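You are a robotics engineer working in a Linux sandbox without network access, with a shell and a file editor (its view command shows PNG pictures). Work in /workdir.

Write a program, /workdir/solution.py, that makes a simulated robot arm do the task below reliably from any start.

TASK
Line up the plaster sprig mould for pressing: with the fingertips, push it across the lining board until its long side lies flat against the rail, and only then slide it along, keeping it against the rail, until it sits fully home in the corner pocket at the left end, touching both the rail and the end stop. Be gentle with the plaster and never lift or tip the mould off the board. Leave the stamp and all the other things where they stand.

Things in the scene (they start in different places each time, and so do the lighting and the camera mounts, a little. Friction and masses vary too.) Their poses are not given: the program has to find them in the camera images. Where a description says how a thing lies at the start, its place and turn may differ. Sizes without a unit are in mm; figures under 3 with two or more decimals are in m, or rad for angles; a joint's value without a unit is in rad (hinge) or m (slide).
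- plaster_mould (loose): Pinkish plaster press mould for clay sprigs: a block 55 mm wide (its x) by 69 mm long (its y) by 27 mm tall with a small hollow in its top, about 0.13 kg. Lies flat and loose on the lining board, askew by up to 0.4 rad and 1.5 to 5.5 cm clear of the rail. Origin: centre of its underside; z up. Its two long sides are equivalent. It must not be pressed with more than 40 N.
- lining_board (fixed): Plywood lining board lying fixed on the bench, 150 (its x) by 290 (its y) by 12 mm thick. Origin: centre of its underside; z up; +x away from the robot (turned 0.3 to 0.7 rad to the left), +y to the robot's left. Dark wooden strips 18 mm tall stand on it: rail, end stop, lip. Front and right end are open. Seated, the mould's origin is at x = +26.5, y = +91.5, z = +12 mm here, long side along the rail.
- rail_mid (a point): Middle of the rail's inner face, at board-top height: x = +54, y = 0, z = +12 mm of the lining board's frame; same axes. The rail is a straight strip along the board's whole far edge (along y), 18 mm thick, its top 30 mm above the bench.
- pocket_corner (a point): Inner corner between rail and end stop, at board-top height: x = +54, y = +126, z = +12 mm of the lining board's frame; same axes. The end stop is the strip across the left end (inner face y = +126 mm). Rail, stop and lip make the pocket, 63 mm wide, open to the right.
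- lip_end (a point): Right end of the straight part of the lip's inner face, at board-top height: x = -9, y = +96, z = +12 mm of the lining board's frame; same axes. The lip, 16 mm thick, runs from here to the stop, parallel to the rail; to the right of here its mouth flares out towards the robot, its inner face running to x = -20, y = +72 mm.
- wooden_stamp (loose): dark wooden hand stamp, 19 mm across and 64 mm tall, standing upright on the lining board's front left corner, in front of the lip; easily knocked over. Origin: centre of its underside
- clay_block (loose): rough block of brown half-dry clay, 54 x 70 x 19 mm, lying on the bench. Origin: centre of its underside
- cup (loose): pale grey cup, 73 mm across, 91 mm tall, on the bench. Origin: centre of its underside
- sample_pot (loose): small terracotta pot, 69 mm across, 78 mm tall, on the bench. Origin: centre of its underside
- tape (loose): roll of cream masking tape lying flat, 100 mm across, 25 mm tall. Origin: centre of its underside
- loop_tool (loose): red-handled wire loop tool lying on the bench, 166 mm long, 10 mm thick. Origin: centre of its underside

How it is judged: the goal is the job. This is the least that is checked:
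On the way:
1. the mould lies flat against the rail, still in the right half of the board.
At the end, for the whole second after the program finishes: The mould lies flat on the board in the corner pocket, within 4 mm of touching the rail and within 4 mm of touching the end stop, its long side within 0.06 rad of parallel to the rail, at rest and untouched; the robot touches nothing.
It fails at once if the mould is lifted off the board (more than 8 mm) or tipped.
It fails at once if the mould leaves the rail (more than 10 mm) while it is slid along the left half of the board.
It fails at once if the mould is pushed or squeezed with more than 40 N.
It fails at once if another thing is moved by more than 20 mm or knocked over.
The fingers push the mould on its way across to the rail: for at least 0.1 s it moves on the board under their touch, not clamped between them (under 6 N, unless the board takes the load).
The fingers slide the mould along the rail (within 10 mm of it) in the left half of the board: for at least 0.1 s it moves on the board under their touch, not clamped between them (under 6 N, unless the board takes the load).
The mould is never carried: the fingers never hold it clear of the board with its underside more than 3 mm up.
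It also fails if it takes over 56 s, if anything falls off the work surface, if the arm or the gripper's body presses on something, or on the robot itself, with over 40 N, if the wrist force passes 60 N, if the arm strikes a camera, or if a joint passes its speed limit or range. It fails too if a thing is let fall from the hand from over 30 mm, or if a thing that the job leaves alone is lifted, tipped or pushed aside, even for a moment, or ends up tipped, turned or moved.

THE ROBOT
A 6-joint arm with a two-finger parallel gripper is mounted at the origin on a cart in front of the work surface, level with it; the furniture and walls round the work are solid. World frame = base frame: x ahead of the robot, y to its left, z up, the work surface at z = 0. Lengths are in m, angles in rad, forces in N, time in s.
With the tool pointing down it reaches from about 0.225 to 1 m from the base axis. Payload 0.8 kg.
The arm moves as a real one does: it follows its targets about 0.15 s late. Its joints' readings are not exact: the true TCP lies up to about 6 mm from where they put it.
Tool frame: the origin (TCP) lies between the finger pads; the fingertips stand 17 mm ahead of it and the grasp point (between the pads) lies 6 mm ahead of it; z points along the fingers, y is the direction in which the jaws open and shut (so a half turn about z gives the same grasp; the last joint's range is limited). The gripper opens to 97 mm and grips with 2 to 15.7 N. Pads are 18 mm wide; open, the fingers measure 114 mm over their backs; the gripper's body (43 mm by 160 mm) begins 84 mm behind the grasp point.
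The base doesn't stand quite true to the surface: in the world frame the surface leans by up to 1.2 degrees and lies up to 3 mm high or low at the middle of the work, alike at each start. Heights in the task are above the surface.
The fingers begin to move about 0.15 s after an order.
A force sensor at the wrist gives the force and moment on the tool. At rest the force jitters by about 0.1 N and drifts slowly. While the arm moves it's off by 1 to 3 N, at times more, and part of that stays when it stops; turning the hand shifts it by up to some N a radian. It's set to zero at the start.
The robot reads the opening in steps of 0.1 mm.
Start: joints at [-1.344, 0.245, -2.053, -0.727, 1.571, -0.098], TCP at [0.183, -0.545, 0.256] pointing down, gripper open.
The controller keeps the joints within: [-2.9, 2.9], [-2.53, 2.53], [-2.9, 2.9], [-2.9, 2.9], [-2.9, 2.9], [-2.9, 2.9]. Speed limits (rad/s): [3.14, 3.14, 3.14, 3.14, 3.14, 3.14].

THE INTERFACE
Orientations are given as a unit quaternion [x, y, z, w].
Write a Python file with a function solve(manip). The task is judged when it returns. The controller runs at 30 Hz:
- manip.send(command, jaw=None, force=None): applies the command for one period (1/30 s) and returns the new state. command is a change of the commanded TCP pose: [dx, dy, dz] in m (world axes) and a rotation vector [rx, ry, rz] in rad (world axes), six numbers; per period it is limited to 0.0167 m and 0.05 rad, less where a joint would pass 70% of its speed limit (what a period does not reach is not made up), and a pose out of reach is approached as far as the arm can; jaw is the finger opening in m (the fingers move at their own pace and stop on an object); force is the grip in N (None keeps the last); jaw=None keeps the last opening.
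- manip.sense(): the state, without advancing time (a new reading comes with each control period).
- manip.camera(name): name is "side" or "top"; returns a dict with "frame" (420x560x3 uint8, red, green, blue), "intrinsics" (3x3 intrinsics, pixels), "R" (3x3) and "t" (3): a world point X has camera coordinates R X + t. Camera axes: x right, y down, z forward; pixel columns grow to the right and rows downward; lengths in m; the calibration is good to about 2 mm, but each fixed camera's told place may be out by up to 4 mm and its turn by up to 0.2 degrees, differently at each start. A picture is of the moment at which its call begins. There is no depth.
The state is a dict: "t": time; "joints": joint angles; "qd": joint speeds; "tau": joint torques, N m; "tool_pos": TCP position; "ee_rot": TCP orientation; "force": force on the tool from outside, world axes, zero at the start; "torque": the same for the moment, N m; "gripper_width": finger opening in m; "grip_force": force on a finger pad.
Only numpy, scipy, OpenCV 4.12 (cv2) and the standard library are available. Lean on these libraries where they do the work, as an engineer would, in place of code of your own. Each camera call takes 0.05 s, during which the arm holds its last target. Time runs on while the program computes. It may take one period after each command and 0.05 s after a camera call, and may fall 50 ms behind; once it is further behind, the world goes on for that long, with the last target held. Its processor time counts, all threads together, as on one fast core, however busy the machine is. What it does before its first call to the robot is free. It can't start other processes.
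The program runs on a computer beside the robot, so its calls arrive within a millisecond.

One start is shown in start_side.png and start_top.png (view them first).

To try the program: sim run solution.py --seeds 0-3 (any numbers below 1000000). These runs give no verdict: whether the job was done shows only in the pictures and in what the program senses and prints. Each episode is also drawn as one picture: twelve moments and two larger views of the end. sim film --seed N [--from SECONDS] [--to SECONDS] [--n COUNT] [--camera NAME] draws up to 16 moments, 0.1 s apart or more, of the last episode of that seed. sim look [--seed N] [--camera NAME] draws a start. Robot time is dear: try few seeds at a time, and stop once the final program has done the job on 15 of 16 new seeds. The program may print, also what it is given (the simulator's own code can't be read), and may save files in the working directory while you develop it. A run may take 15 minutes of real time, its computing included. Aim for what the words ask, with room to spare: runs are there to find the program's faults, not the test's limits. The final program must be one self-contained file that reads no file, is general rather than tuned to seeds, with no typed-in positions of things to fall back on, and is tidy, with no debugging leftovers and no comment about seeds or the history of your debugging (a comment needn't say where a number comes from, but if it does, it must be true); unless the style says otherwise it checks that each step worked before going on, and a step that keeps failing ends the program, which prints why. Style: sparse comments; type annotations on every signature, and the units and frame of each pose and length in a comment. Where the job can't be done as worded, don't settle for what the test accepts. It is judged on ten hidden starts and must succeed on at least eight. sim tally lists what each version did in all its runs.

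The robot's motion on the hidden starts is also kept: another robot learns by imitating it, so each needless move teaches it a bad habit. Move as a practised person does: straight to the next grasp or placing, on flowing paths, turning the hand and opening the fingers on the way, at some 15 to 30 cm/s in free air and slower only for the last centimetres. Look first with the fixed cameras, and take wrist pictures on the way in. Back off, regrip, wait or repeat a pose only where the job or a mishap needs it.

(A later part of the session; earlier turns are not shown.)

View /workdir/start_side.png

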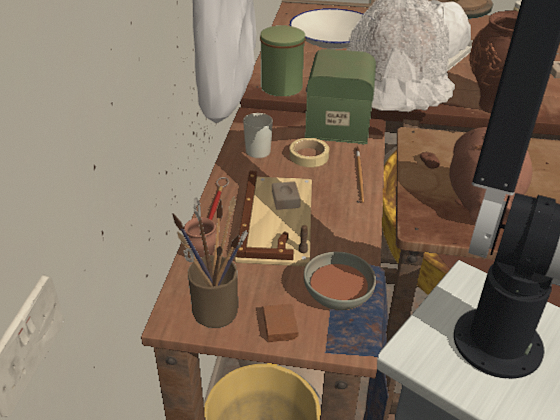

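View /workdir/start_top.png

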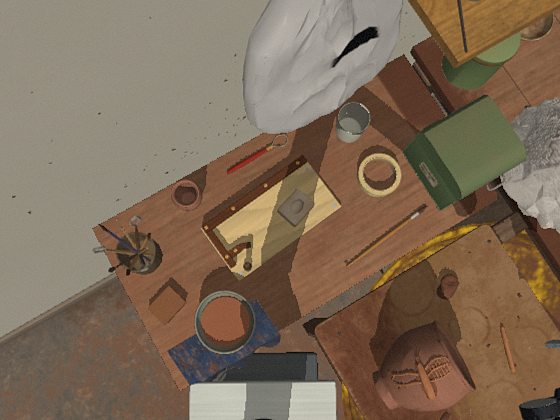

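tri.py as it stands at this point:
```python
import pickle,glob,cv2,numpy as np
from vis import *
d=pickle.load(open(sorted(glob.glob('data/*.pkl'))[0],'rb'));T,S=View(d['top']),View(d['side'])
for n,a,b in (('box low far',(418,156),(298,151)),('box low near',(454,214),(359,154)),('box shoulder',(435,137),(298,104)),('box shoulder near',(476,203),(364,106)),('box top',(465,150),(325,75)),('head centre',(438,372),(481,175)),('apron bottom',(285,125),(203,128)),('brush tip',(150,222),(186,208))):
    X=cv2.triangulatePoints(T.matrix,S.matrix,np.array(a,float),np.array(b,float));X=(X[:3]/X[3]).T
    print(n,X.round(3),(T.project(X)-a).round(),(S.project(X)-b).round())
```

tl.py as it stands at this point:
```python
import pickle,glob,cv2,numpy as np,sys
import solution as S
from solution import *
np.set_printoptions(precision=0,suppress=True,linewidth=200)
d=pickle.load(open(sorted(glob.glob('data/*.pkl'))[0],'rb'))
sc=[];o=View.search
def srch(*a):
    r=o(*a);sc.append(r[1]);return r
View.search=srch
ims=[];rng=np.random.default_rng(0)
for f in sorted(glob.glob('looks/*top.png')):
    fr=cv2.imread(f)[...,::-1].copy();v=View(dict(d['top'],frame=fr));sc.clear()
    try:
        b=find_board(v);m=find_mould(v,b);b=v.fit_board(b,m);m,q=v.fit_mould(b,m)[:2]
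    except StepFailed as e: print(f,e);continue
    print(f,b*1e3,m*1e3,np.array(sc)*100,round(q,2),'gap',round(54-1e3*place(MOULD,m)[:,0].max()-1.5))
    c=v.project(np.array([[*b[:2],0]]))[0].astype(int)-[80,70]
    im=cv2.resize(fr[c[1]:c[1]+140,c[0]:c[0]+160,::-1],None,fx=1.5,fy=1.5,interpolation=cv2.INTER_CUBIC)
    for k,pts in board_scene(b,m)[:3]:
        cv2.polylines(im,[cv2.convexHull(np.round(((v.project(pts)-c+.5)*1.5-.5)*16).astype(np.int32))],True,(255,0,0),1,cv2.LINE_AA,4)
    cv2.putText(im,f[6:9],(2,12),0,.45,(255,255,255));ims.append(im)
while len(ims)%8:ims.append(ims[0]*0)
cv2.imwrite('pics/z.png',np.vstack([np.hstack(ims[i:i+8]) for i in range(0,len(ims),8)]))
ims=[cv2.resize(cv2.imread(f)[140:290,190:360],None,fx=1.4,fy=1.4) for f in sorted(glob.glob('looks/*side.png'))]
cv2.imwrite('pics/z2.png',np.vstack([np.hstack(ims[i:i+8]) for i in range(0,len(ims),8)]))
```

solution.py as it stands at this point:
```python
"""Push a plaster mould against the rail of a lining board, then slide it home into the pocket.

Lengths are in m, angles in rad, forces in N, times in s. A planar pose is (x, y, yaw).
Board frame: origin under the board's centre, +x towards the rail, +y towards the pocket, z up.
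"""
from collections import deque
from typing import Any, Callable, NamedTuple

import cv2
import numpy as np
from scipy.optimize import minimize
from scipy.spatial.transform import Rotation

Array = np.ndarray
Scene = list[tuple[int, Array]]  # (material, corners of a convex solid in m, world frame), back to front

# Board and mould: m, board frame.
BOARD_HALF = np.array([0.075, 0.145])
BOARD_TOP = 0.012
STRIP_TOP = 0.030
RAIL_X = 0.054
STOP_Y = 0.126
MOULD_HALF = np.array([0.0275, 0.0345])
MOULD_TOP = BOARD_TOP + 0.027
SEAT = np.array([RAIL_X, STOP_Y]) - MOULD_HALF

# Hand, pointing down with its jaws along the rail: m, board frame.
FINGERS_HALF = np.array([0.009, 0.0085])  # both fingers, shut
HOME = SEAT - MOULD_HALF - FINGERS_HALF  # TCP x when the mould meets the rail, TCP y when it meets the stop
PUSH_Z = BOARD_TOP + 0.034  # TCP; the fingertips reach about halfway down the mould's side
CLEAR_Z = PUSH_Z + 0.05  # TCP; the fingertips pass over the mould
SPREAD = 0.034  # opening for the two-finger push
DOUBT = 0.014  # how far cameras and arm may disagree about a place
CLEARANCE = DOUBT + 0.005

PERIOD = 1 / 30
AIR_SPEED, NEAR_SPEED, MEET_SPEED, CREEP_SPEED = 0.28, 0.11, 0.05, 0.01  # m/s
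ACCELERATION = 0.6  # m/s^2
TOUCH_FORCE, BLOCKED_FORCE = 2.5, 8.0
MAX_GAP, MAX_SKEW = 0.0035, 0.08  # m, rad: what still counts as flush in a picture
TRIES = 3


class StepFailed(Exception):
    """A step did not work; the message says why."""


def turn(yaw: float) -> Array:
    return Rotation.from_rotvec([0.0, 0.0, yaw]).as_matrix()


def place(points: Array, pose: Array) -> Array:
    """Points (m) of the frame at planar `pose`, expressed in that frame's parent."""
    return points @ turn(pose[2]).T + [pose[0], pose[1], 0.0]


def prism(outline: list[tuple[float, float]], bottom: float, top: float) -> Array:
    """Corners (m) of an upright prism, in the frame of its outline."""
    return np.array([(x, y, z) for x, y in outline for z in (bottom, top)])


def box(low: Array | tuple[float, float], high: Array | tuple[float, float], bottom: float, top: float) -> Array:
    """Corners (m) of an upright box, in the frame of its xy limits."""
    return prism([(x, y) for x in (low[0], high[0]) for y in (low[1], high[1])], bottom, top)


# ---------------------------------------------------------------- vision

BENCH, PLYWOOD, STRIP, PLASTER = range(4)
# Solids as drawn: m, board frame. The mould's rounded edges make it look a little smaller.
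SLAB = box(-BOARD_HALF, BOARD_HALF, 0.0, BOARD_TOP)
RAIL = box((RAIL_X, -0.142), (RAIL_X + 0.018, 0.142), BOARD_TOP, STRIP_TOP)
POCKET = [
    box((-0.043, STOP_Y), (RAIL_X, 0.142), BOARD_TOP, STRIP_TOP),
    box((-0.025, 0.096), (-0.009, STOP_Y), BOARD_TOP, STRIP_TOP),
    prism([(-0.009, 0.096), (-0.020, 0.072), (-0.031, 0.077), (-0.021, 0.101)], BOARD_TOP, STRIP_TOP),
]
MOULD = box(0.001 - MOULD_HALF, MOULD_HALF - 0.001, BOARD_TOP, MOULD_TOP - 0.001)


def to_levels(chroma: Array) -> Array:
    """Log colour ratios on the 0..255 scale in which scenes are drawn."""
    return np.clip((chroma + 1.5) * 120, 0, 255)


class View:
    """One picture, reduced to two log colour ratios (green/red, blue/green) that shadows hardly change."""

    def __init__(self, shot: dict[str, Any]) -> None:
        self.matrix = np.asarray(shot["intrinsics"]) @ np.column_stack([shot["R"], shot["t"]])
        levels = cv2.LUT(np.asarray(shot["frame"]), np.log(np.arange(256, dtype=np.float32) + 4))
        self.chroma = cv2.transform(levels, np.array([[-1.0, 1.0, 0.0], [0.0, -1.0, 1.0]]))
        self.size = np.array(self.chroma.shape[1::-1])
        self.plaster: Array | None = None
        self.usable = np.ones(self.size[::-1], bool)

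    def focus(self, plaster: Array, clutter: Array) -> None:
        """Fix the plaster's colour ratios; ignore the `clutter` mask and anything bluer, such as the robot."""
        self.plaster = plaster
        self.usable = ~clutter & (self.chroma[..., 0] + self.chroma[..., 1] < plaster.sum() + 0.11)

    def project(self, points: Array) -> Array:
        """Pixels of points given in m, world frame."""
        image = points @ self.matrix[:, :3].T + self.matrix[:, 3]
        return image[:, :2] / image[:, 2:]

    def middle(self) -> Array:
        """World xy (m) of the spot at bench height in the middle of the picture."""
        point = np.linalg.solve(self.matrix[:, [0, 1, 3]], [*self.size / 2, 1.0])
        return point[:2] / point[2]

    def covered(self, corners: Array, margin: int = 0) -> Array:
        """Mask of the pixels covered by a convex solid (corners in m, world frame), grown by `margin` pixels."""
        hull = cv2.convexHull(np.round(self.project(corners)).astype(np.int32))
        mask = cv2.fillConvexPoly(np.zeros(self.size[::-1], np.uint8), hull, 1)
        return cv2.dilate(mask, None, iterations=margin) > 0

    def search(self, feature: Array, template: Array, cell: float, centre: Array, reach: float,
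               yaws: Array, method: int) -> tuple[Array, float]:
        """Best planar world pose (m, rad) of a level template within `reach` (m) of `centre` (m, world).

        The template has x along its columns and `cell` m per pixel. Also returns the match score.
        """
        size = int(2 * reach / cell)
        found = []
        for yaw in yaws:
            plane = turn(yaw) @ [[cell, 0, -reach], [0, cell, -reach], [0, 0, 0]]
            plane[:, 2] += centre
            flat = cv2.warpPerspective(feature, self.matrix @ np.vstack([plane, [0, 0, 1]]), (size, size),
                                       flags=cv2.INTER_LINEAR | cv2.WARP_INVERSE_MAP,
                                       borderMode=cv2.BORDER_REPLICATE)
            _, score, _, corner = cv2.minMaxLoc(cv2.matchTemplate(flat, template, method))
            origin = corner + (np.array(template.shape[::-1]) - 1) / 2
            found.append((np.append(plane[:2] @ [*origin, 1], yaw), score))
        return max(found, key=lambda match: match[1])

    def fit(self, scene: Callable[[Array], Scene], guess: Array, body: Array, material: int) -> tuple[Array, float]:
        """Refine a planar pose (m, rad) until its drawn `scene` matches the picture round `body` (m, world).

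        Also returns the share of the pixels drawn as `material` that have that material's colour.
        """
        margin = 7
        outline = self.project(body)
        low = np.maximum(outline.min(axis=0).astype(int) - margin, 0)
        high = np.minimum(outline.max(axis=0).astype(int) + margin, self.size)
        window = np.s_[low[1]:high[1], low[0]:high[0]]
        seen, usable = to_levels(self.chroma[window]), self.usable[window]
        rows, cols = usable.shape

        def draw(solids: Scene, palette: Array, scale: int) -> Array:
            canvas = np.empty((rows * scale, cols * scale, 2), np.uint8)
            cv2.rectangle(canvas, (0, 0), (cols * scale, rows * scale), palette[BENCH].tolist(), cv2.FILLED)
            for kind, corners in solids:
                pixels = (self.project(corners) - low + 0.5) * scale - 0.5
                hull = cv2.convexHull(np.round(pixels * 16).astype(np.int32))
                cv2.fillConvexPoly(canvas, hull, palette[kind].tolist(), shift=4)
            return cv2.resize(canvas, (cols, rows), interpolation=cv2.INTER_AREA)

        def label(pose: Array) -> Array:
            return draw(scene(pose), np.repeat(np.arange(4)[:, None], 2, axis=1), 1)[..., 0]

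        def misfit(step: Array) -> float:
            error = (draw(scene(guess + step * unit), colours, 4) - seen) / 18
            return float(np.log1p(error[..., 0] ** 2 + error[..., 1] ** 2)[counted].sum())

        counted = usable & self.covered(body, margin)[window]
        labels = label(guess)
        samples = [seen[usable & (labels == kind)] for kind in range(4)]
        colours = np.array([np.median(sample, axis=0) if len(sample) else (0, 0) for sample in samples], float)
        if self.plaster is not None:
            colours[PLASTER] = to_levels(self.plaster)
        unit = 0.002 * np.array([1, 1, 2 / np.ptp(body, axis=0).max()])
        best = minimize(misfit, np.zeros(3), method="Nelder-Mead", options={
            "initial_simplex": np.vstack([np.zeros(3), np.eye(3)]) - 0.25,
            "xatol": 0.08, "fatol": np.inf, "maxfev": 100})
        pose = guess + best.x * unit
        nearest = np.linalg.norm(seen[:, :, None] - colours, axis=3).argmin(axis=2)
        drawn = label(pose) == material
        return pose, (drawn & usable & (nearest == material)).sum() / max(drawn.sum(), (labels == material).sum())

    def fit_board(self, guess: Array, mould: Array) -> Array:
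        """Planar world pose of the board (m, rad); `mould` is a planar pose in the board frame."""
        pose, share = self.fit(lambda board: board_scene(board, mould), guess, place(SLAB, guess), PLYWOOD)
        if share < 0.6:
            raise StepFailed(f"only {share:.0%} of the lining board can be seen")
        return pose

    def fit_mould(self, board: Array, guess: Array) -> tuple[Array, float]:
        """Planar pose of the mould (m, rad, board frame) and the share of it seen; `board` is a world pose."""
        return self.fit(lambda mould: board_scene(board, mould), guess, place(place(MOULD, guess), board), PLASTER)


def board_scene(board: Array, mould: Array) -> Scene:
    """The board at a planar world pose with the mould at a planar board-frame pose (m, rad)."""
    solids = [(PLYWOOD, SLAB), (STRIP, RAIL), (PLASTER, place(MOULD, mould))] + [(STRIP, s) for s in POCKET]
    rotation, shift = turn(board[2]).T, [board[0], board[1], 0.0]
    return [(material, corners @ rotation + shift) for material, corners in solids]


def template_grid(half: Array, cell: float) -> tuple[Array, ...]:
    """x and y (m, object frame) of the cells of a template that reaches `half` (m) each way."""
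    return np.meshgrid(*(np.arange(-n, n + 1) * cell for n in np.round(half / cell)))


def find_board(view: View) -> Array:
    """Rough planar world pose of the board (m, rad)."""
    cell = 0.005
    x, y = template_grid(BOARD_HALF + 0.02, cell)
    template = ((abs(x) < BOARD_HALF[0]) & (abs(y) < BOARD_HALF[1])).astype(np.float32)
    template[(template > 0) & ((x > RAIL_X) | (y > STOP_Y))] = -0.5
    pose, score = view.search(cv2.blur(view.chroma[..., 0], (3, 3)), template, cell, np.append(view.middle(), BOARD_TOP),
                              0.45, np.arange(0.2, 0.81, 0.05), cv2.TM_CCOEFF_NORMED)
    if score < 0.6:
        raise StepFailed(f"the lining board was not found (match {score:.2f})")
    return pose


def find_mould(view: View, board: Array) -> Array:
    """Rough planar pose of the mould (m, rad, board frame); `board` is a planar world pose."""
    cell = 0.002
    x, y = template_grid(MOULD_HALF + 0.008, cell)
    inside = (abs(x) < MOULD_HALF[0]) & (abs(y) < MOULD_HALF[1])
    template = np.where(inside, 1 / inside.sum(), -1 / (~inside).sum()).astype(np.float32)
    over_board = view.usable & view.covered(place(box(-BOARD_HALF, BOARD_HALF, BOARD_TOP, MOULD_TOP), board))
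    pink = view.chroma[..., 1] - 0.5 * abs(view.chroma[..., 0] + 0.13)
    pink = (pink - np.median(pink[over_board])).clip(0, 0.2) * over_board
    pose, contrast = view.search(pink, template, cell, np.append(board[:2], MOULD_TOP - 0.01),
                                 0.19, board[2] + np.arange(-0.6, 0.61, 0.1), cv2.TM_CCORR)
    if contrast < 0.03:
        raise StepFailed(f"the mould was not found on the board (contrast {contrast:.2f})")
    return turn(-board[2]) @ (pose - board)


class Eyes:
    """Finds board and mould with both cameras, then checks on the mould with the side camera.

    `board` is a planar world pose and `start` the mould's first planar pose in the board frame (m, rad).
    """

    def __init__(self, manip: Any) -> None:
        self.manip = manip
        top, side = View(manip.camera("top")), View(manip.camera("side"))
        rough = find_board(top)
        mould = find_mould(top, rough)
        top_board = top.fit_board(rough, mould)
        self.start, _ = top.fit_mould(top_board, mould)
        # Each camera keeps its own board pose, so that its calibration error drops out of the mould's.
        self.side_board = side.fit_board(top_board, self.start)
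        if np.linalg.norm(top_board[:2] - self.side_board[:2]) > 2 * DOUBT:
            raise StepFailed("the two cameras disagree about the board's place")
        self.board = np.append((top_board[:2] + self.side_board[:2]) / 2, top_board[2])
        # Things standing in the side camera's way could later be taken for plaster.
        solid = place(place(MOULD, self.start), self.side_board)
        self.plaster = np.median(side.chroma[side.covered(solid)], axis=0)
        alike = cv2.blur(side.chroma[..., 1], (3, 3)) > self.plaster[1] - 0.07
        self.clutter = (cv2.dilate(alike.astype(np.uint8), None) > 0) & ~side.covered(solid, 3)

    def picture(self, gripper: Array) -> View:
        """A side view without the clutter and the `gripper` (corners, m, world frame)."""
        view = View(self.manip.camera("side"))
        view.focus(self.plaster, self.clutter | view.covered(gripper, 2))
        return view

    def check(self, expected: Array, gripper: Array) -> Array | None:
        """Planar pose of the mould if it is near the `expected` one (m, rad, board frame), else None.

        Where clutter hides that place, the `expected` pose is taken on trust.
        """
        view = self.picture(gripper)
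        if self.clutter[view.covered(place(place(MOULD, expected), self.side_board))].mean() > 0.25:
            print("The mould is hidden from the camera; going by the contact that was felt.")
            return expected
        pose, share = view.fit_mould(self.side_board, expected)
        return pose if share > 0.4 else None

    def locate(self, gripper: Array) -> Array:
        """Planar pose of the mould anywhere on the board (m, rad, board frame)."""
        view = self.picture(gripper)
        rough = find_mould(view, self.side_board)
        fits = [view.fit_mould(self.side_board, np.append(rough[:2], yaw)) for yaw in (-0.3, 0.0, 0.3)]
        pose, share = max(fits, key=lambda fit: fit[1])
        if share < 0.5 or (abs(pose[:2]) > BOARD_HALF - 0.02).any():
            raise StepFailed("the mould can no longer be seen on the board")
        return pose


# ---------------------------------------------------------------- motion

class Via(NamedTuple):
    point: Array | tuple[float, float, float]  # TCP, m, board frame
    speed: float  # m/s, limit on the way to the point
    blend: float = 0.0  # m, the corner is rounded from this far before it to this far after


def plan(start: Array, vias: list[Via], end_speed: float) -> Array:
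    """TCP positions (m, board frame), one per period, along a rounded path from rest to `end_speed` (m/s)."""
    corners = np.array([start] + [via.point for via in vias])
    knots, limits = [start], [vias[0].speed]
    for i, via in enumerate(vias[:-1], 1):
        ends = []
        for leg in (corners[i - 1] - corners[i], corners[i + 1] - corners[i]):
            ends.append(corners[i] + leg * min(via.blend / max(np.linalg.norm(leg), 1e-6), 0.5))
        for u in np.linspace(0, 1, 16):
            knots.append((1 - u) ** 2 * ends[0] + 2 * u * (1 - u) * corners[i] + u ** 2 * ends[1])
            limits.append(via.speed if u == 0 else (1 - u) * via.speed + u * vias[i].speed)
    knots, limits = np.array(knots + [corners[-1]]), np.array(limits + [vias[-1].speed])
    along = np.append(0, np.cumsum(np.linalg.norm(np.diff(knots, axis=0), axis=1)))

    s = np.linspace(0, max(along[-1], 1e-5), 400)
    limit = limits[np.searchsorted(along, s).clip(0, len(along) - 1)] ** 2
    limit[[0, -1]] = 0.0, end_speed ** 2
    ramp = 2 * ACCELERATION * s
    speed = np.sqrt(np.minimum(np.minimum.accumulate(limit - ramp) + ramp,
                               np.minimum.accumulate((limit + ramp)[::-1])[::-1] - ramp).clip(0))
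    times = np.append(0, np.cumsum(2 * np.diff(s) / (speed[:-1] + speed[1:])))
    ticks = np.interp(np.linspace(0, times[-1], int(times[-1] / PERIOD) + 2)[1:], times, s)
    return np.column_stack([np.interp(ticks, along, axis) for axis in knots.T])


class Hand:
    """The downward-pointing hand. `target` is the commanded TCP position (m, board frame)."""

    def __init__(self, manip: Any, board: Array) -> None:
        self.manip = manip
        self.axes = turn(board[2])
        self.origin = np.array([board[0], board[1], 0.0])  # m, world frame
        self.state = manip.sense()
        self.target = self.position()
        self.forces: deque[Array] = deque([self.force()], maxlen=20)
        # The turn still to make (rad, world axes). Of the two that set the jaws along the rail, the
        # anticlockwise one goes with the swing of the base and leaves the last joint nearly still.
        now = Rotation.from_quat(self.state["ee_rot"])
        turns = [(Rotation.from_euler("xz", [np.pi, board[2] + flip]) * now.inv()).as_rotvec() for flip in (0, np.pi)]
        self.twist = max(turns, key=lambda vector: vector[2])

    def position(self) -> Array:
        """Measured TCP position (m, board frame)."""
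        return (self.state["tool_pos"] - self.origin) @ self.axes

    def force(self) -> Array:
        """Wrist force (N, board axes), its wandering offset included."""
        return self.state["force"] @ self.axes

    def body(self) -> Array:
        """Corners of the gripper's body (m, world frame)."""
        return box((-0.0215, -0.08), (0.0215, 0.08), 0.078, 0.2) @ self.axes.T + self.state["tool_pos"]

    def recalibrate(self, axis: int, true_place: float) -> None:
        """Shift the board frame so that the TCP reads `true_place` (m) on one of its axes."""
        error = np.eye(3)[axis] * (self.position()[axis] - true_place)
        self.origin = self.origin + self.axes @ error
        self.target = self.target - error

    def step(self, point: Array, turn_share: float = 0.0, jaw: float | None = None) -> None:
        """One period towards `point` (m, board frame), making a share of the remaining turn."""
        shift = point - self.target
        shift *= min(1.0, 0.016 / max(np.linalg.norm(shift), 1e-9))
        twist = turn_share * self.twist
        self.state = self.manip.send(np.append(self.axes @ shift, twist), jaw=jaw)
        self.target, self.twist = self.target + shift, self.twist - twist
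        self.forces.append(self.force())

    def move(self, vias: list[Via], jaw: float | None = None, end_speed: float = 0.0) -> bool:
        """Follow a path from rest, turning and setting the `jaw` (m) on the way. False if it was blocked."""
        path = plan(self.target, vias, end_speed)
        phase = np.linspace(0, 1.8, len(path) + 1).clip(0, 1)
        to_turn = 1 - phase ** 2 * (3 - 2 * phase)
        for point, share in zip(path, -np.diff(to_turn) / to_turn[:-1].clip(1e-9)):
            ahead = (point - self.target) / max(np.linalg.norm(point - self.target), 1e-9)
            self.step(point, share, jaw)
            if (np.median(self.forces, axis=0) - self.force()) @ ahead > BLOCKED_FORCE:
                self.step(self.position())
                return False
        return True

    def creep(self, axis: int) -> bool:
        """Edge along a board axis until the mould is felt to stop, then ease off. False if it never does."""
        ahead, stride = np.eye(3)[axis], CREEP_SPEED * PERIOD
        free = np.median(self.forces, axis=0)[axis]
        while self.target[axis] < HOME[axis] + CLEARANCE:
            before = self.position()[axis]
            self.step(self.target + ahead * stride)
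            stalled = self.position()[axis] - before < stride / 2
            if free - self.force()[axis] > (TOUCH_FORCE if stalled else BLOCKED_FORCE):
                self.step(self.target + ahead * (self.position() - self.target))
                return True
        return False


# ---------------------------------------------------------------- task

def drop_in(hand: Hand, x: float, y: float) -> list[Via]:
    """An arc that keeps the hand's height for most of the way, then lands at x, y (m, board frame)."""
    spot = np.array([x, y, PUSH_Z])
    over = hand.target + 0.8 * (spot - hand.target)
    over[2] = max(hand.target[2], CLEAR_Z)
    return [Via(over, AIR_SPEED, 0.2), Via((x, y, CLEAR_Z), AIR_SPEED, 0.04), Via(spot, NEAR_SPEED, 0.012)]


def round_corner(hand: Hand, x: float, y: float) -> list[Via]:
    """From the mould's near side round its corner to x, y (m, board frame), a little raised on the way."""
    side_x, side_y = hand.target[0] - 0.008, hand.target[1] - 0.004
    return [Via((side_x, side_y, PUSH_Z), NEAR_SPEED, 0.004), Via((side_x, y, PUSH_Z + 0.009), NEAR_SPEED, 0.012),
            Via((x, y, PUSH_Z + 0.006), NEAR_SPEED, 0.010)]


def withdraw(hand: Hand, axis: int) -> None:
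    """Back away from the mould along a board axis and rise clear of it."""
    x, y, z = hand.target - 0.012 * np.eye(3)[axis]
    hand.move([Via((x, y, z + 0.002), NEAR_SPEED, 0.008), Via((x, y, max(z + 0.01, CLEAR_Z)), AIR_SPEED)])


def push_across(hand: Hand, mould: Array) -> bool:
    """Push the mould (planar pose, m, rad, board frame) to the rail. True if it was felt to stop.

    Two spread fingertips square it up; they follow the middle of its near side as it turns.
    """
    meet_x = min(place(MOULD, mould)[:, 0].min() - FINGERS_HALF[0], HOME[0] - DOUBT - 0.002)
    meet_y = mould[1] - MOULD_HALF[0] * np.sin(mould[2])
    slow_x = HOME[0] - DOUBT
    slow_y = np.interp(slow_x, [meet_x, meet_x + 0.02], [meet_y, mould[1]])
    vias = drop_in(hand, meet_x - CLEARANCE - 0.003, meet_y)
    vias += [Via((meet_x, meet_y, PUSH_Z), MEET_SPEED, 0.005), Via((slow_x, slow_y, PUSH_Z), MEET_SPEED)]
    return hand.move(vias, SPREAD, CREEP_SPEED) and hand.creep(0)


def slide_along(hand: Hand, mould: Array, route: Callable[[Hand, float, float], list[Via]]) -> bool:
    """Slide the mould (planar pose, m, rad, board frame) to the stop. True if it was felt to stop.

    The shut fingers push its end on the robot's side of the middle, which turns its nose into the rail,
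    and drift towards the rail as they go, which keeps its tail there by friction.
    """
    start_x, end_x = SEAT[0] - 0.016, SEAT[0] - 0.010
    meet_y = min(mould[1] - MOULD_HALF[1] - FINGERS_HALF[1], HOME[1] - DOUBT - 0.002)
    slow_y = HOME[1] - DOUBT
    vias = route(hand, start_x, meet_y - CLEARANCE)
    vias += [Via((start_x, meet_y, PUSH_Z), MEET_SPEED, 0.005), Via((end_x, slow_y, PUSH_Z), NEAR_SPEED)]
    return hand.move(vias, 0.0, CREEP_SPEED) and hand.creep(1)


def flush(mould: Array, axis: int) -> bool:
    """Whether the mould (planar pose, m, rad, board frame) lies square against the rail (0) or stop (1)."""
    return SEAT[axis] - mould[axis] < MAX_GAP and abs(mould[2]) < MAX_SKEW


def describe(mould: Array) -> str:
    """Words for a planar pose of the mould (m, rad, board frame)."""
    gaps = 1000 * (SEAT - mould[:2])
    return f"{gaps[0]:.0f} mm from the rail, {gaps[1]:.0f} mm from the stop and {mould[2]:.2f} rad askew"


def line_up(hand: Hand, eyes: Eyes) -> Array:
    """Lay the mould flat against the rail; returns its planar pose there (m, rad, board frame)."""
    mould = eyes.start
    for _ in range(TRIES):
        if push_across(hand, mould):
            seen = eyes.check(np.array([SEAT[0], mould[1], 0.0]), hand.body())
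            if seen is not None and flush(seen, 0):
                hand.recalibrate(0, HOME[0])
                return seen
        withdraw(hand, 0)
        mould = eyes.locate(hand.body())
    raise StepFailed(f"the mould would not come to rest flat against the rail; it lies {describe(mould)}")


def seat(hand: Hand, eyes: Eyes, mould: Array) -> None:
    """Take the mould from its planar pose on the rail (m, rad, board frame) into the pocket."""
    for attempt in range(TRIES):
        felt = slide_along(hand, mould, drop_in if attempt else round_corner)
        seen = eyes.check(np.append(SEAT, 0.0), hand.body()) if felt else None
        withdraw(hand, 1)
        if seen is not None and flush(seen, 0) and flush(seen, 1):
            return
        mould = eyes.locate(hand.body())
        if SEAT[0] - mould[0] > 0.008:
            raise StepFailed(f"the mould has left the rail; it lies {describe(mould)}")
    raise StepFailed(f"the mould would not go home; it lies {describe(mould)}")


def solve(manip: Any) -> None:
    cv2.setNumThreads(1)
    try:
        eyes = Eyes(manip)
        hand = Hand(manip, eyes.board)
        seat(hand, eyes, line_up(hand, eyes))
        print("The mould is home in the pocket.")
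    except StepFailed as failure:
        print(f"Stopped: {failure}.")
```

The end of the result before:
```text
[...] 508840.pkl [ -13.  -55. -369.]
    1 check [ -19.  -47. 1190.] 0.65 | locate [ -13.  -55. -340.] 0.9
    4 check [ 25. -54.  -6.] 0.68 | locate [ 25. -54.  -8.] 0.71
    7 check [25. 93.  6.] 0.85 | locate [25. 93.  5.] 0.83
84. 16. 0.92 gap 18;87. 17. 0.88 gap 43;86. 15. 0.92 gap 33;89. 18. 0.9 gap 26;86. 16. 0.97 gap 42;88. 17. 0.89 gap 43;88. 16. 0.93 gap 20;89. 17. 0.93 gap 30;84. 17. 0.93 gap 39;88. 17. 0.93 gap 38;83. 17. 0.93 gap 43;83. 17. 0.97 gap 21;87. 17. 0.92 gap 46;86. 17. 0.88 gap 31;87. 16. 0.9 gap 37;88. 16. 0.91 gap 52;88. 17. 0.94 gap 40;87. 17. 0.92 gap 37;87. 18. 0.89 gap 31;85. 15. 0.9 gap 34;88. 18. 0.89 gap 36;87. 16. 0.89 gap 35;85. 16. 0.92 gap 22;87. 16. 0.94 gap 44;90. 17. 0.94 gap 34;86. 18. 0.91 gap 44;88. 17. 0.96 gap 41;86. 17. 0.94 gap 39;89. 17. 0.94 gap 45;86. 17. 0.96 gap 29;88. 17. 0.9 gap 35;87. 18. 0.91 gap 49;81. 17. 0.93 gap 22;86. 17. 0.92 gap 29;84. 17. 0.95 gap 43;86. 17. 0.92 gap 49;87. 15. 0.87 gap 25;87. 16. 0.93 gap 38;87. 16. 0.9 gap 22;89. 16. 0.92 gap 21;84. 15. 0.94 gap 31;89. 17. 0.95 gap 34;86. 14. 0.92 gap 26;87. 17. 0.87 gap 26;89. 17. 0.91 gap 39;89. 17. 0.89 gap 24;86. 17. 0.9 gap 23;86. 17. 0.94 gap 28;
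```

```bash
cd /workdir; sed -i 's/contrast < 0.03/contrast < 0.05/' solution.py; cat > tc.py <<'E'
import pickle,glob,cv2,numpy as np
from solution import *
d=pickle.load(open(sorted(glob.glob('data/*.pkl'))[0],'rb'));out=[]
for f in sorted(glob.glob('looks/*side.png')):
    v=View(dict(d['side'],frame=cv2.imread(f)[...,::-1].copy()))
    try:
        b=find_board(v);m=find_mould(v,b);b=v.fit_board(b,m);m,q=v.fit_mould(b,m)
    except StepFailed as e:print(f,e);continue
    solid=place(place(MOULD,m),b);p=np.median(v.chroma[v.covered(solid)],axis=0)
    c=(cv2.dilate((cv2.blur(v.chroma[...,1],(3,3))>p[1]-.07).astype(np.uint8),None)>0)&~v.covered(solid,3)
    out.append((f[6:9],*[int(100*c[v.covered(place(place(MOULD,np.array([.0265,y,0])),b))].mean()) for y in (m[1],.0915)]))
print(out)
E
python3 tc.py; cat solution.py; awk 'length>120' solution.py; cat solution.py wrap.py fault.py > dev.py; sim run dev.py --seeds 7
```

```text
[('100', 7, 4), ('101', 0, 4), ('102', 2, 1), ('103', 3, 6), ('104', 0, 10), ('105', 4, 1), ('106', 1, 6), ('107', 4, 0), ('108', 2, 12), ('109', 4, 26), ('110', 0, 0), ('111', 1, 0), ('112', 2, 14), ('113', 2, 0), ('114', 1, 0), ('115', 4, 0), ('116', 1, 0), ('117', 0, 5), ('118', 0, 0), ('119', 1, 15), ('120', 3, 0), ('121', 0, 9), ('122', 2, 0), ('123', 0, 0), ('124', 0, 17), ('125', 3, 8), ('126', 4, 0), ('127', 2, 0), ('128', 2, 0), ('129', 0, 0), ('130', 5, 10), ('131', 0, 0), ('132', 1, 0), ('133', 3, 0), ('134', 0, 0), ('135', 3, 0), ('136', 1, 11), ('137', 5, 0), ('138', 1, 0), ('139', 0, 0), ('140', 2, 20), ('141', 2, 16), ('142', 0, 0), ('143', 0, 11), ('144', 2, 5), ('145', 11, 3), ('146', 0, 6), ('147', 2, 19)]
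"""Push a plaster mould against the rail of a lining board, then slide it home into the pocket.

Lengths are in m, angles in rad, forces in N, times in s. A planar pose is (x, y, yaw).
Board frame: origin under the board's centre, +x towards the rail, +y towards the pocket, z up.
"""
from collections import deque
from typing import Any, Callable, NamedTuple

import cv2
import numpy as np
from scipy.optimize import minimize
from scipy.spatial.transform import Rotation

Array = np.ndarray
Scene = list[tuple[int, Array]]  # (material, corners of a convex solid in m, world frame), back to front

# Board and mould: m, board frame.
BOARD_HALF = np.array([0.075, 0.145])
BOARD_TOP = 0.012
STRIP_TOP = 0.030
RAIL_X = 0.054
STOP_Y = 0.126
MOULD_HALF = np.array([0.0275, 0.0345])
MOULD_TOP = BOARD_TOP + 0.027
SEAT = np.array([RAIL_X, STOP_Y]) - MOULD_HALF

# Hand, pointing down with its jaws along the rail: m, board frame.
FINGERS_HALF = np.array([0.009, 0.0085])  # both fingers, shut
HOME = SEAT - MOULD_HALF - FINGERS_HALF  # TCP x when the mould meets the rail, TCP y when it meets the stop
PUSH_Z = BOARD_TOP + 0.034  # TCP; the fingertips reach about halfway down the mould's side
CLEAR_Z = PUSH_Z + 0.05  # TCP; the fingertips pass over the mould
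SPREAD = 0.034  # opening for the two-finger push
DOUBT = 0.014  # how far cameras and arm may disagree about a place
CLEARANCE = DOUBT + 0.005

PERIOD = 1 / 30
AIR_SPEED, NEAR_SPEED, MEET_SPEED, CREEP_SPEED = 0.28, 0.11, 0.05, 0.01  # m/s
ACCELERATION = 0.6  # m/s^2
TOUCH_FORCE, BLOCKED_FORCE = 2.5, 8.0
MAX_GAP, MAX_SKEW = 0.0035, 0.08  # m, rad: what still counts as flush in a picture
TRIES = 3


class StepFailed(Exception):
    """A step did not work; the message says why."""


def turn(yaw: float) -> Array:
    return Rotation.from_rotvec([0.0, 0.0, yaw]).as_matrix()


def place(points: Array, pose: Array) -> Array:
    """Points (m) of the frame at planar `pose`, expressed in that frame's parent."""
    return points @ turn(pose[2]).T + [pose[0], pose[1], 0.0]


def prism(outline: list[tuple[float, float]], bottom: float, top: float) -> Array:
    """Corners (m) of an upright prism, in the frame of its outline."""
    return np.array([(x, y, z) for x, y in outline for z in (bottom, top)])


def box(low: Array | tuple[float, float], high: Array | tuple[float, float], bottom: float, top: float) -> Array:
    """Corners (m) of an upright box, in the frame of its xy limits."""
    return prism([(x, y) for x in (low[0], high[0]) for y in (low[1], high[1])], bottom, top)


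# ---------------------------------------------------------------- vision

BENCH, PLYWOOD, STRIP, PLASTER = range(4)
# Solids as drawn: m, board frame. The mould's rounded edges make it look a little smaller.
SLAB = box(-BOARD_HALF, BOARD_HALF, 0.0, BOARD_TOP)
RAIL = box((RAIL_X, -0.142), (RAIL_X + 0.018, 0.142), BOARD_TOP, STRIP_TOP)
POCKET = [
    box((-0.043, STOP_Y), (RAIL_X, 0.142), BOARD_TOP, STRIP_TOP),
    box((-0.025, 0.096), (-0.009, STOP_Y), BOARD_TOP, STRIP_TOP),
    prism([(-0.009, 0.096), (-0.020, 0.072), (-0.031, 0.077), (-0.021, 0.101)], BOARD_TOP, STRIP_TOP),
]
MOULD = box(0.001 - MOULD_HALF, MOULD_HALF - 0.001, BOARD_TOP, MOULD_TOP - 0.001)


def to_levels(chroma: Array) -> Array:
    """Log colour ratios on the 0..255 scale in which scenes are drawn."""
    return np.clip((chroma + 1.5) * 120, 0, 255)


class View:
    """One picture, reduced to two log colour ratios (green/red, blue/green) that shadows hardly change."""

    def __init__(self, shot: dict[str, Any]) -> None:
        self.matrix = np.asarray(shot["intrinsics"]) @ np.column_stack([shot["R"], shot["t"]])
        levels = cv2.LUT(np.asarray(shot["frame"]), np.log(np.arange(256, dtype=np.float32) + 4))
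        self.chroma = cv2.transform(levels, np.array([[-1.0, 1.0, 0.0], [0.0, -1.0, 1.0]]))
        self.size = np.array(self.chroma.shape[1::-1])
        self.plaster: Array | None = None
        self.usable = np.ones(self.size[::-1], bool)

    def focus(self, plaster: Array, clutter: Array) -> None:
        """Fix the plaster's colour ratios; ignore the `clutter` mask and anything bluer, such as the robot."""
        self.plaster = plaster
        self.usable = ~clutter & (self.chroma[..., 0] + self.chroma[..., 1] < plaster.sum() + 0.11)

    def project(self, points: Array) -> Array:
        """Pixels of points given in m, world frame."""
        image = points @ self.matrix[:, :3].T + self.matrix[:, 3]
        return image[:, :2] / image[:, 2:]

    def middle(self) -> Array:
        """World xy (m) of the spot at bench height in the middle of the picture."""
        point = np.linalg.solve(self.matrix[:, [0, 1, 3]], [*self.size / 2, 1.0])
        return point[:2] / point[2]

    def covered(self, corners: Array, margin: int = 0) -> Array:
        """Mask of the pixels covered by a convex solid (corners in m, world frame), grown by `margin` pixels."""
        hull = cv2.convexHull(np.round(self.project(corners)).astype(np.int32))
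        mask = cv2.fillConvexPoly(np.zeros(self.size[::-1], np.uint8), hull, 1)
        return cv2.dilate(mask, None, iterations=margin) > 0

    def search(self, feature: Array, template: Array, cell: float, centre: Array, reach: float,
               yaws: Array, method: int) -> tuple[Array, float]:
        """Best planar world pose (m, rad) of a level template within `reach` (m) of `centre` (m, world).

        The template has x along its columns and `cell` m per pixel. Also returns the match score.
        """
        size = int(2 * reach / cell)
        found = []
        for yaw in yaws:
            plane = turn(yaw) @ [[cell, 0, -reach], [0, cell, -reach], [0, 0, 0]]
            plane[:, 2] += centre
            flat = cv2.warpPerspective(feature, self.matrix @ np.vstack([plane, [0, 0, 1]]), (size, size),
                                       flags=cv2.INTER_LINEAR | cv2.WARP_INVERSE_MAP,
                                       borderMode=cv2.BORDER_REPLICATE)
            _, score, _, corner = cv2.minMaxLoc(cv2.matchTemplate(flat, template, method))
            origin = corner + (np.array(template.shape[::-1]) - 1) / 2
            found.append((np.append(plane[:2] @ [*origin, 1], yaw), score))
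        return max(found, key=lambda match: match[1])

    def fit(self, scene: Callable[[Array], Scene], guess: Array, body: Array, material: int) -> tuple[Array, float]:
        """Refine a planar pose (m, rad) until its drawn `scene` matches the picture round `body` (m, world).

        Also returns the share of the pixels drawn as `material` that have that material's colour.
        """
        margin = 7
        outline = self.project(body)
        low = np.maximum(outline.min(axis=0).astype(int) - margin, 0)
        high = np.minimum(outline.max(axis=0).astype(int) + margin, self.size)
        window = np.s_[low[1]:high[1], low[0]:high[0]]
        seen, usable = to_levels(self.chroma[window]), self.usable[window]
        rows, cols = usable.shape

        def draw(solids: Scene, palette: Array, scale: int) -> Array:
            canvas = np.empty((rows * scale, cols * scale, 2), np.uint8)
            cv2.rectangle(canvas, (0, 0), (cols * scale, rows * scale), palette[BENCH].tolist(), cv2.FILLED)
            for kind, corners in solids:
                pixels = (self.project(corners) - low + 0.5) * scale - 0.5
                hull = cv2.convexHull(np.round(pixels * 16).astype(np.int32))
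                cv2.fillConvexPoly(canvas, hull, palette[kind].tolist(), shift=4)
            return cv2.resize(canvas, (cols, rows), interpolation=cv2.INTER_AREA)

        def label(pose: Array) -> Array:
            return draw(scene(pose), np.repeat(np.arange(4)[:, None], 2, axis=1), 1)[..., 0]

        def misfit(step: Array) -> float:
            error = (draw(scene(guess + step * unit), colours, 4) - seen) / 18
            return float(np.log1p(error[..., 0] ** 2 + error[..., 1] ** 2)[counted].sum())

        counted = usable & self.covered(body, margin)[window]
        labels = label(guess)
        samples = [seen[usable & (labels == kind)] for kind in range(4)]
        colours = np.array([np.median(sample, axis=0) if len(sample) else (0, 0) for sample in samples], float)
        if self.plaster is not None:
            colours[PLASTER] = to_levels(self.plaster)
        unit = 0.002 * np.array([1, 1, 2 / np.ptp(body, axis=0).max()])
        best = minimize(misfit, np.zeros(3), method="Nelder-Mead", options={
            "initial_simplex": np.vstack([np.zeros(3), np.eye(3)]) - 0.25,
            "xatol": 0.08, "fatol": np.inf, "maxfev": 100})
        pose = guess + best.x * unit
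        nearest = np.linalg.norm(seen[:, :, None] - colours, axis=3).argmin(axis=2)
        drawn = label(pose) == material
        return pose, (drawn & usable & (nearest == material)).sum() / max(drawn.sum(), (labels == material).sum())

    def fit_board(self, guess: Array, mould: Array) -> Array:
        """Planar world pose of the board (m, rad); `mould` is a planar pose in the board frame."""
        pose, share = self.fit(lambda board: board_scene(board, mould), guess, place(SLAB, guess), PLYWOOD)
        if share < 0.6:
            raise StepFailed(f"only {share:.0%} of the lining board can be seen")
        return pose

    def fit_mould(self, board: Array, guess: Array) -> tuple[Array, float]:
        """Planar pose of the mould (m, rad, board frame) and the share of it seen; `board` is a world pose."""
        return self.fit(lambda mould: board_scene(board, mould), guess, place(place(MOULD, guess), board), PLASTER)


def board_scene(board: Array, mould: Array) -> Scene:
    """The board at a planar world pose with the mould at a planar board-frame pose (m, rad)."""
    solids = [(PLYWOOD, SLAB), (STRIP, RAIL), (PLASTER, place(MOULD, mould))] + [(STRIP, s) for s in POCKET]
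    rotation, shift = turn(board[2]).T, [board[0], board[1], 0.0]
    return [(material, corners @ rotation + shift) for material, corners in solids]


def template_grid(half: Array, cell: float) -> tuple[Array, ...]:
    """x and y (m, object frame) of the cells of a template that reaches `half` (m) each way."""
    return np.meshgrid(*(np.arange(-n, n + 1) * cell for n in np.round(half / cell)))


def find_board(view: View) -> Array:
    """Rough planar world pose of the board (m, rad)."""
    cell = 0.005
    x, y = template_grid(BOARD_HALF + 0.02, cell)
    template = ((abs(x) < BOARD_HALF[0]) & (abs(y) < BOARD_HALF[1])).astype(np.float32)
    template[(template > 0) & ((x > RAIL_X) | (y > STOP_Y))] = -0.5
    pose, score = view.search(cv2.blur(view.chroma[..., 0], (3, 3)), template, cell, np.append(view.middle(), BOARD_TOP),
                              0.45, np.arange(0.2, 0.81, 0.05), cv2.TM_CCOEFF_NORMED)
    if score < 0.6:
        raise StepFailed(f"the lining board was not found (match {score:.2f})")
    return pose


def find_mould(view: View, board: Array) -> Array:
    """Rough planar pose of the mould (m, rad, board frame); `board` is a planar world pose."""
    cell = 0.002
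    x, y = template_grid(MOULD_HALF + 0.008, cell)
    inside = (abs(x) < MOULD_HALF[0]) & (abs(y) < MOULD_HALF[1])
    template = np.where(inside, 1 / inside.sum(), -1 / (~inside).sum()).astype(np.float32)
    over_board = view.usable & view.covered(place(box(-BOARD_HALF, BOARD_HALF, BOARD_TOP, MOULD_TOP), board))
    pink = view.chroma[..., 1] - 0.5 * abs(view.chroma[..., 0] + 0.13)
    pink = (pink - np.median(pink[over_board])).clip(0, 0.2) * over_board
    pose, contrast = view.search(pink, template, cell, np.append(board[:2], MOULD_TOP - 0.01),
                                 0.19, board[2] + np.arange(-0.6, 0.61, 0.1), cv2.TM_CCORR)
    if contrast < 0.05:
        raise StepFailed(f"the mould was not found on the board (contrast {contrast:.2f})")
    return turn(-board[2]) @ (pose - board)


class Eyes:
    """Finds board and mould with both cameras, then checks on the mould with the side camera.

    `board` is a planar world pose and `start` the mould's first planar pose in the board frame (m, rad).
    """

    def __init__(self, manip: Any) -> None:
        self.manip = manip
        top, side = View(manip.camera("top")), View(manip.camera("side"))
        rough = find_board(top)
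        mould = find_mould(top, rough)
        top_board = top.fit_board(rough, mould)
        self.start, _ = top.fit_mould(top_board, mould)
        # Each camera keeps its own board pose, so that its calibration error drops out of the mould's.
        self.side_board = side.fit_board(top_board, self.start)
        if np.linalg.norm(top_board[:2] - self.side_board[:2]) > 2 * DOUBT:
            raise StepFailed("the two cameras disagree about the board's place")
        self.board = np.append((top_board[:2] + self.side_board[:2]) / 2, top_board[2])
        # Things standing in the side camera's way could later be taken for plaster.
        solid = place(place(MOULD, self.start), self.side_board)
        self.plaster = np.median(side.chroma[side.covered(solid)], axis=0)
        alike = cv2.blur(side.chroma[..., 1], (3, 3)) > self.plaster[1] - 0.07
        self.clutter = (cv2.dilate(alike.astype(np.uint8), None) > 0) & ~side.covered(solid, 3)

    def picture(self, gripper: Array) -> View:
        """A side view without the clutter and the `gripper` (corners, m, world frame)."""
        view = View(self.manip.camera("side"))
        view.focus(self.plaster, self.clutter | view.covered(gripper, 2))
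        return view

    def check(self, expected: Array, gripper: Array) -> Array | None:
        """Planar pose of the mould if it is near the `expected` one (m, rad, board frame), else None.

        Where clutter hides that place, the `expected` pose is taken on trust.
        """
        view = self.picture(gripper)
        if self.clutter[view.covered(place(place(MOULD, expected), self.side_board))].mean() > 0.25:
            print("The mould is hidden from the camera; going by the contact that was felt.")
            return expected
        pose, share = view.fit_mould(self.side_board, expected)
        return pose if share > 0.4 else None

    def locate(self, gripper: Array) -> Array:
        """Planar pose of the mould anywhere on the board (m, rad, board frame)."""
        view = self.picture(gripper)
        rough = find_mould(view, self.side_board)
        fits = [view.fit_mould(self.side_board, np.append(rough[:2], yaw)) for yaw in (-0.3, 0.0, 0.3)]
        pose, share = max(fits, key=lambda fit: fit[1])
        if share < 0.5 or (abs(pose[:2]) > BOARD_HALF - 0.02).any():
            raise StepFailed("the mould can no longer be seen on the board")
        return pose


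# ---------------------------------------------------------------- motion

class Via(NamedTuple):
    point: Array | tuple[float, float, float]  # TCP, m, board frame
    speed: float  # m/s, limit on the way to the point
    blend: float = 0.0  # m, the corner is rounded from this far before it to this far after


def plan(start: Array, vias: list[Via], end_speed: float) -> Array:
    """TCP positions (m, board frame), one per period, along a rounded path from rest to `end_speed` (m/s)."""
    corners = np.array([start] + [via.point for via in vias])
    knots, limits = [start], [vias[0].speed]
    for i, via in enumerate(vias[:-1], 1):
        ends = []
        for leg in (corners[i - 1] - corners[i], corners[i + 1] - corners[i]):
            ends.append(corners[i] + leg * min(via.blend / max(np.linalg.norm(leg), 1e-6), 0.5))
        for u in np.linspace(0, 1, 16):
            knots.append((1 - u) ** 2 * ends[0] + 2 * u * (1 - u) * corners[i] + u ** 2 * ends[1])
            limits.append(via.speed if u == 0 else (1 - u) * via.speed + u * vias[i].speed)
    knots, limits = np.array(knots + [corners[-1]]), np.array(limits + [vias[-1].speed])
    along = np.append(0, np.cumsum(np.linalg.norm(np.diff(knots, axis=0), axis=1)))

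    s = np.linspace(0, max(along[-1], 1e-5), 400)
    limit = limits[np.searchsorted(along, s).clip(0, len(along) - 1)] ** 2
    limit[[0, -1]] = 0.0, end_speed ** 2
    ramp = 2 * ACCELERATION * s
    speed = np.sqrt(np.minimum(np.minimum.accumulate(limit - ramp) + ramp,
                               np.minimum.accumulate((limit + ramp)[::-1])[::-1] - ramp).clip(0))
    times = np.append(0, np.cumsum(2 * np.diff(s) / (speed[:-1] + speed[1:])))
    ticks = np.interp(np.linspace(0, times[-1], int(times[-1] / PERIOD) + 2)[1:], times, s)
    return np.column_stack([np.interp(ticks, along, axis) for axis in knots.T])


class Hand:
    """The downward-pointing hand. `target` is the commanded TCP position (m, board frame)."""

    def __init__(self, manip: Any, board: Array) -> None:
        self.manip = manip
        self.axes = turn(board[2])
        self.origin = np.array([board[0], board[1], 0.0])  # m, world frame
        self.state = manip.sense()
        self.target = self.position()
        self.forces: deque[Array] = deque([self.force()], maxlen=20)
        # The turn still to make (rad, world axes). Of the two that set the jaws along the rail, the
        # anticlockwise one goes with the swing of the base and leaves the last joint nearly still.
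        now = Rotation.from_quat(self.state["ee_rot"])
        turns = [(Rotation.from_euler("xz", [np.pi, board[2] + flip]) * now.inv()).as_rotvec() for flip in (0, np.pi)]
        self.twist = max(turns, key=lambda vector: vector[2])

    def position(self) -> Array:
        """Measured TCP position (m, board frame)."""
        return (self.state["tool_pos"] - self.origin) @ self.axes

    def force(self) -> Array:
        """Wrist force (N, board axes), its wandering offset included."""
        return self.state["force"] @ self.axes

    def body(self) -> Array:
        """Corners of the gripper's body (m, world frame)."""
        return box((-0.0215, -0.08), (0.0215, 0.08), 0.078, 0.2) @ self.axes.T + self.state["tool_pos"]

    def recalibrate(self, axis: int, true_place: float) -> None:
        """Shift the board frame so that the TCP reads `true_place` (m) on one of its axes."""
        error = np.eye(3)[axis] * (self.position()[axis] - true_place)
        self.origin = self.origin + self.axes @ error
        self.target = self.target - error

    def step(self, point: Array, turn_share: float = 0.0, jaw: float | None = None) -> None:
        """One period towards `point` (m, board frame), making a share of the remaining turn."""
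        shift = point - self.target
        shift *= min(1.0, 0.016 / max(np.linalg.norm(shift), 1e-9))
        twist = turn_share * self.twist
        self.state = self.manip.send(np.append(self.axes @ shift, twist), jaw=jaw)
        self.target, self.twist = self.target + shift, self.twist - twist
        self.forces.append(self.force())

    def move(self, vias: list[Via], jaw: float | None = None, end_speed: float = 0.0) -> bool:
        """Follow a path from rest, turning and setting the `jaw` (m) on the way. False if it was blocked."""
        path = plan(self.target, vias, end_speed)
        phase = np.linspace(0, 1.8, len(path) + 1).clip(0, 1)
        to_turn = 1 - phase ** 2 * (3 - 2 * phase)
        for point, share in zip(path, -np.diff(to_turn) / to_turn[:-1].clip(1e-9)):
            ahead = (point - self.target) / max(np.linalg.norm(point - self.target), 1e-9)
            self.step(point, share, jaw)
            if (np.median(self.forces, axis=0) - self.force()) @ ahead > BLOCKED_FORCE:
                self.step(self.position())
                return False
        return True

    def creep(self, axis: int) -> bool:
        """Edge along a board axis until the mould is felt to stop, then ease off. False if it never does."""
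        ahead, stride = np.eye(3)[axis], CREEP_SPEED * PERIOD
        free = np.median(self.forces, axis=0)[axis]
        while self.target[axis] < HOME[axis] + CLEARANCE:
            before = self.position()[axis]
            self.step(self.target + ahead * stride)
            stalled = self.position()[axis] - before < stride / 2
            if free - self.force()[axis] > (TOUCH_FORCE if stalled else BLOCKED_FORCE):
                self.step(self.target + ahead * (self.position() - self.target))
                return True
        return False


# ---------------------------------------------------------------- task

def drop_in(hand: Hand, x: float, y: float) -> list[Via]:
    """An arc that keeps the hand's height for most of the way, then lands at x, y (m, board frame)."""
    spot = np.array([x, y, PUSH_Z])
    over = hand.target + 0.8 * (spot - hand.target)
    over[2] = max(hand.target[2], CLEAR_Z)
    return [Via(over, AIR_SPEED, 0.2), Via((x, y, CLEAR_Z), AIR_SPEED, 0.04), Via(spot, NEAR_SPEED, 0.012)]


def round_corner(hand: Hand, x: float, y: float) -> list[Via]:
    """From the mould's near side round its corner to x, y (m, board frame), a little raised on the way."""
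    side_x, side_y = hand.target[0] - 0.008, hand.target[1] - 0.004
    return [Via((side_x, side_y, PUSH_Z), NEAR_SPEED, 0.004), Via((side_x, y, PUSH_Z + 0.009), NEAR_SPEED, 0.012),
            Via((x, y, PUSH_Z + 0.006), NEAR_SPEED, 0.010)]


def withdraw(hand: Hand, axis: int) -> None:
    """Back away from the mould along a board axis and rise clear of it."""
    x, y, z = hand.target - 0.012 * np.eye(3)[axis]
    hand.move([Via((x, y, z + 0.002), NEAR_SPEED, 0.008), Via((x, y, max(z + 0.01, CLEAR_Z)), AIR_SPEED)])


def push_across(hand: Hand, mould: Array) -> bool:
    """Push the mould (planar pose, m, rad, board frame) to the rail. True if it was felt to stop.

    Two spread fingertips square it up; they follow the middle of its near side as it turns.
    """
    meet_x = min(place(MOULD, mould)[:, 0].min() - FINGERS_HALF[0], HOME[0] - DOUBT - 0.002)
    meet_y = mould[1] - MOULD_HALF[0] * np.sin(mould[2])
    slow_x = HOME[0] - DOUBT
    slow_y = np.interp(slow_x, [meet_x, meet_x + 0.02], [meet_y, mould[1]])
    vias = drop_in(hand, meet_x - CLEARANCE - 0.003, meet_y)
    vias += [Via((meet_x, meet_y, PUSH_Z), MEET_SPEED, 0.005), Via((slow_x, slow_y, PUSH_Z), MEET_SPEED)]
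    return hand.move(vias, SPREAD, CREEP_SPEED) and hand.creep(0)


def slide_along(hand: Hand, mould: Array, route: Callable[[Hand, float, float], list[Via]]) -> bool:
    """Slide the mould (planar pose, m, rad, board frame) to the stop. True if it was felt to stop.

    The shut fingers push its end on the robot's side of the middle, which turns its nose into the rail,
    and drift towards the rail as they go, which keeps its tail there by friction.
    """
    start_x, end_x = SEAT[0] - 0.016, SEAT[0] - 0.010
    meet_y = min(mould[1] - MOULD_HALF[1] - FINGERS_HALF[1], HOME[1] - DOUBT - 0.002)
    slow_y = HOME[1] - DOUBT
    vias = route(hand, start_x, meet_y - CLEARANCE)
    vias += [Via((start_x, meet_y, PUSH_Z), MEET_SPEED, 0.005), Via((end_x, slow_y, PUSH_Z), NEAR_SPEED)]
    return hand.move(vias, 0.0, CREEP_SPEED) and hand.creep(1)


def flush(mould: Array, axis: int) -> bool:
    """Whether the mould (planar pose, m, rad, board frame) lies square against the rail (0) or stop (1)."""
    return SEAT[axis] - mould[axis] < MAX_GAP and abs(mould[2]) < MAX_SKEW


def describe(mould: Array) -> str:
    """Words for a planar pose of the mould (m, rad, board frame)."""
    gaps = 1000 * (SEAT - mould[:2])
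    return f"{gaps[0]:.0f} mm from the rail, {gaps[1]:.0f} mm from the stop and {mould[2]:.2f} rad askew"


def line_up(hand: Hand, eyes: Eyes) -> Array:
    """Lay the mould flat against the rail; returns its planar pose there (m, rad, board frame)."""
    mould = eyes.start
    for _ in range(TRIES):
        if push_across(hand, mould):
            seen = eyes.check(np.array([SEAT[0], mould[1], 0.0]), hand.body())
            if seen is not None and flush(seen, 0):
                hand.recalibrate(0, HOME[0])
                return seen
        withdraw(hand, 0)
        mould = eyes.locate(hand.body())
    raise StepFailed(f"the mould would not come to rest flat against the rail; it lies {describe(mould)}")


def seat(hand: Hand, eyes: Eyes, mould: Array) -> None:
    """Take the mould from its planar pose on the rail (m, rad, board frame) into the pocket."""
    for attempt in range(TRIES):
        felt = slide_along(hand, mould, drop_in if attempt else round_corner)
        seen = eyes.check(np.append(SEAT, 0.0), hand.body()) if felt else None
        withdraw(hand, 1)
        if seen is not None and flush(seen, 0) and flush(seen, 1):
            return
        mould = eyes.locate(hand.body())
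        if SEAT[0] - mould[0] > 0.008:
            raise StepFailed(f"the mould has left the rail; it lies {describe(mould)}")
    raise StepFailed(f"the mould would not go home; it lies {describe(mould)}")


def solve(manip: Any) -> None:
    cv2.setNumThreads(1)
    try:
        eyes = Eyes(manip)
        hand = Hand(manip, eyes.board)
        seat(hand, eyes, line_up(hand, eyes))
        print("The mould is home in the pocket.")
    except StepFailed as failure:
        print(f"Stopped: {failure}.")
    pose, score = view.search(cv2.blur(view.chroma[..., 0], (3, 3)), template, cell, np.append(view.middle(), BOARD_TOP),
seed 7: ran (15.32 s)
  peaks (forces smoothed over 0.04 s; joint_speed as a share of its limit): {'wrist_N': 7.94, 'joint_speed': 0.27}
  printed:
      mould [ -2.8 -60.3  -0.4] 0.93 board [492.7 -49.5 488.8]
      creep 0 True err -7.2 t 4.4
      mould [  20.4  -69.  -174.8] 0.45 board [493.2 -49.6 495.5]
      mould [  20.   -70.1 -176.5] 0.61 board [493.2 -49.6 495.5]
      mould [  19.4  -69.8 -208.1] 0.65 board [493.2 -49.6 495.5]
      mould [  19.4  -68.7 -224.2] 0.63 board [493.2 -49.6 495.5]
      creep 0 True err -4.1 t 7.6
      mould [ 26.  -62.9  -5.5] 0.71 board [493.2 -49.6 495.5]
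      mould [26.6 79.5 -3.2] 0.77 board [493.2 -49.6 495.5]
      mould [26.6 79.3 -3.8] 0.82 board [493.2 -49.6 495.5]
      mould [26.7 80.9  4. ] 0.85 board [493.2 -49.6 495.5]
      creep 1 True err -2.4 t 13.3
      mould [26.3 91.8 -7.5] 0.88 board [493.2 -49.6 495.5]
    The mould is home in the pocket.
    logs/1799214884998056110.pkl
seed 7 drawn, picture: /workdir/pics/film_26_7.png
1 run
```

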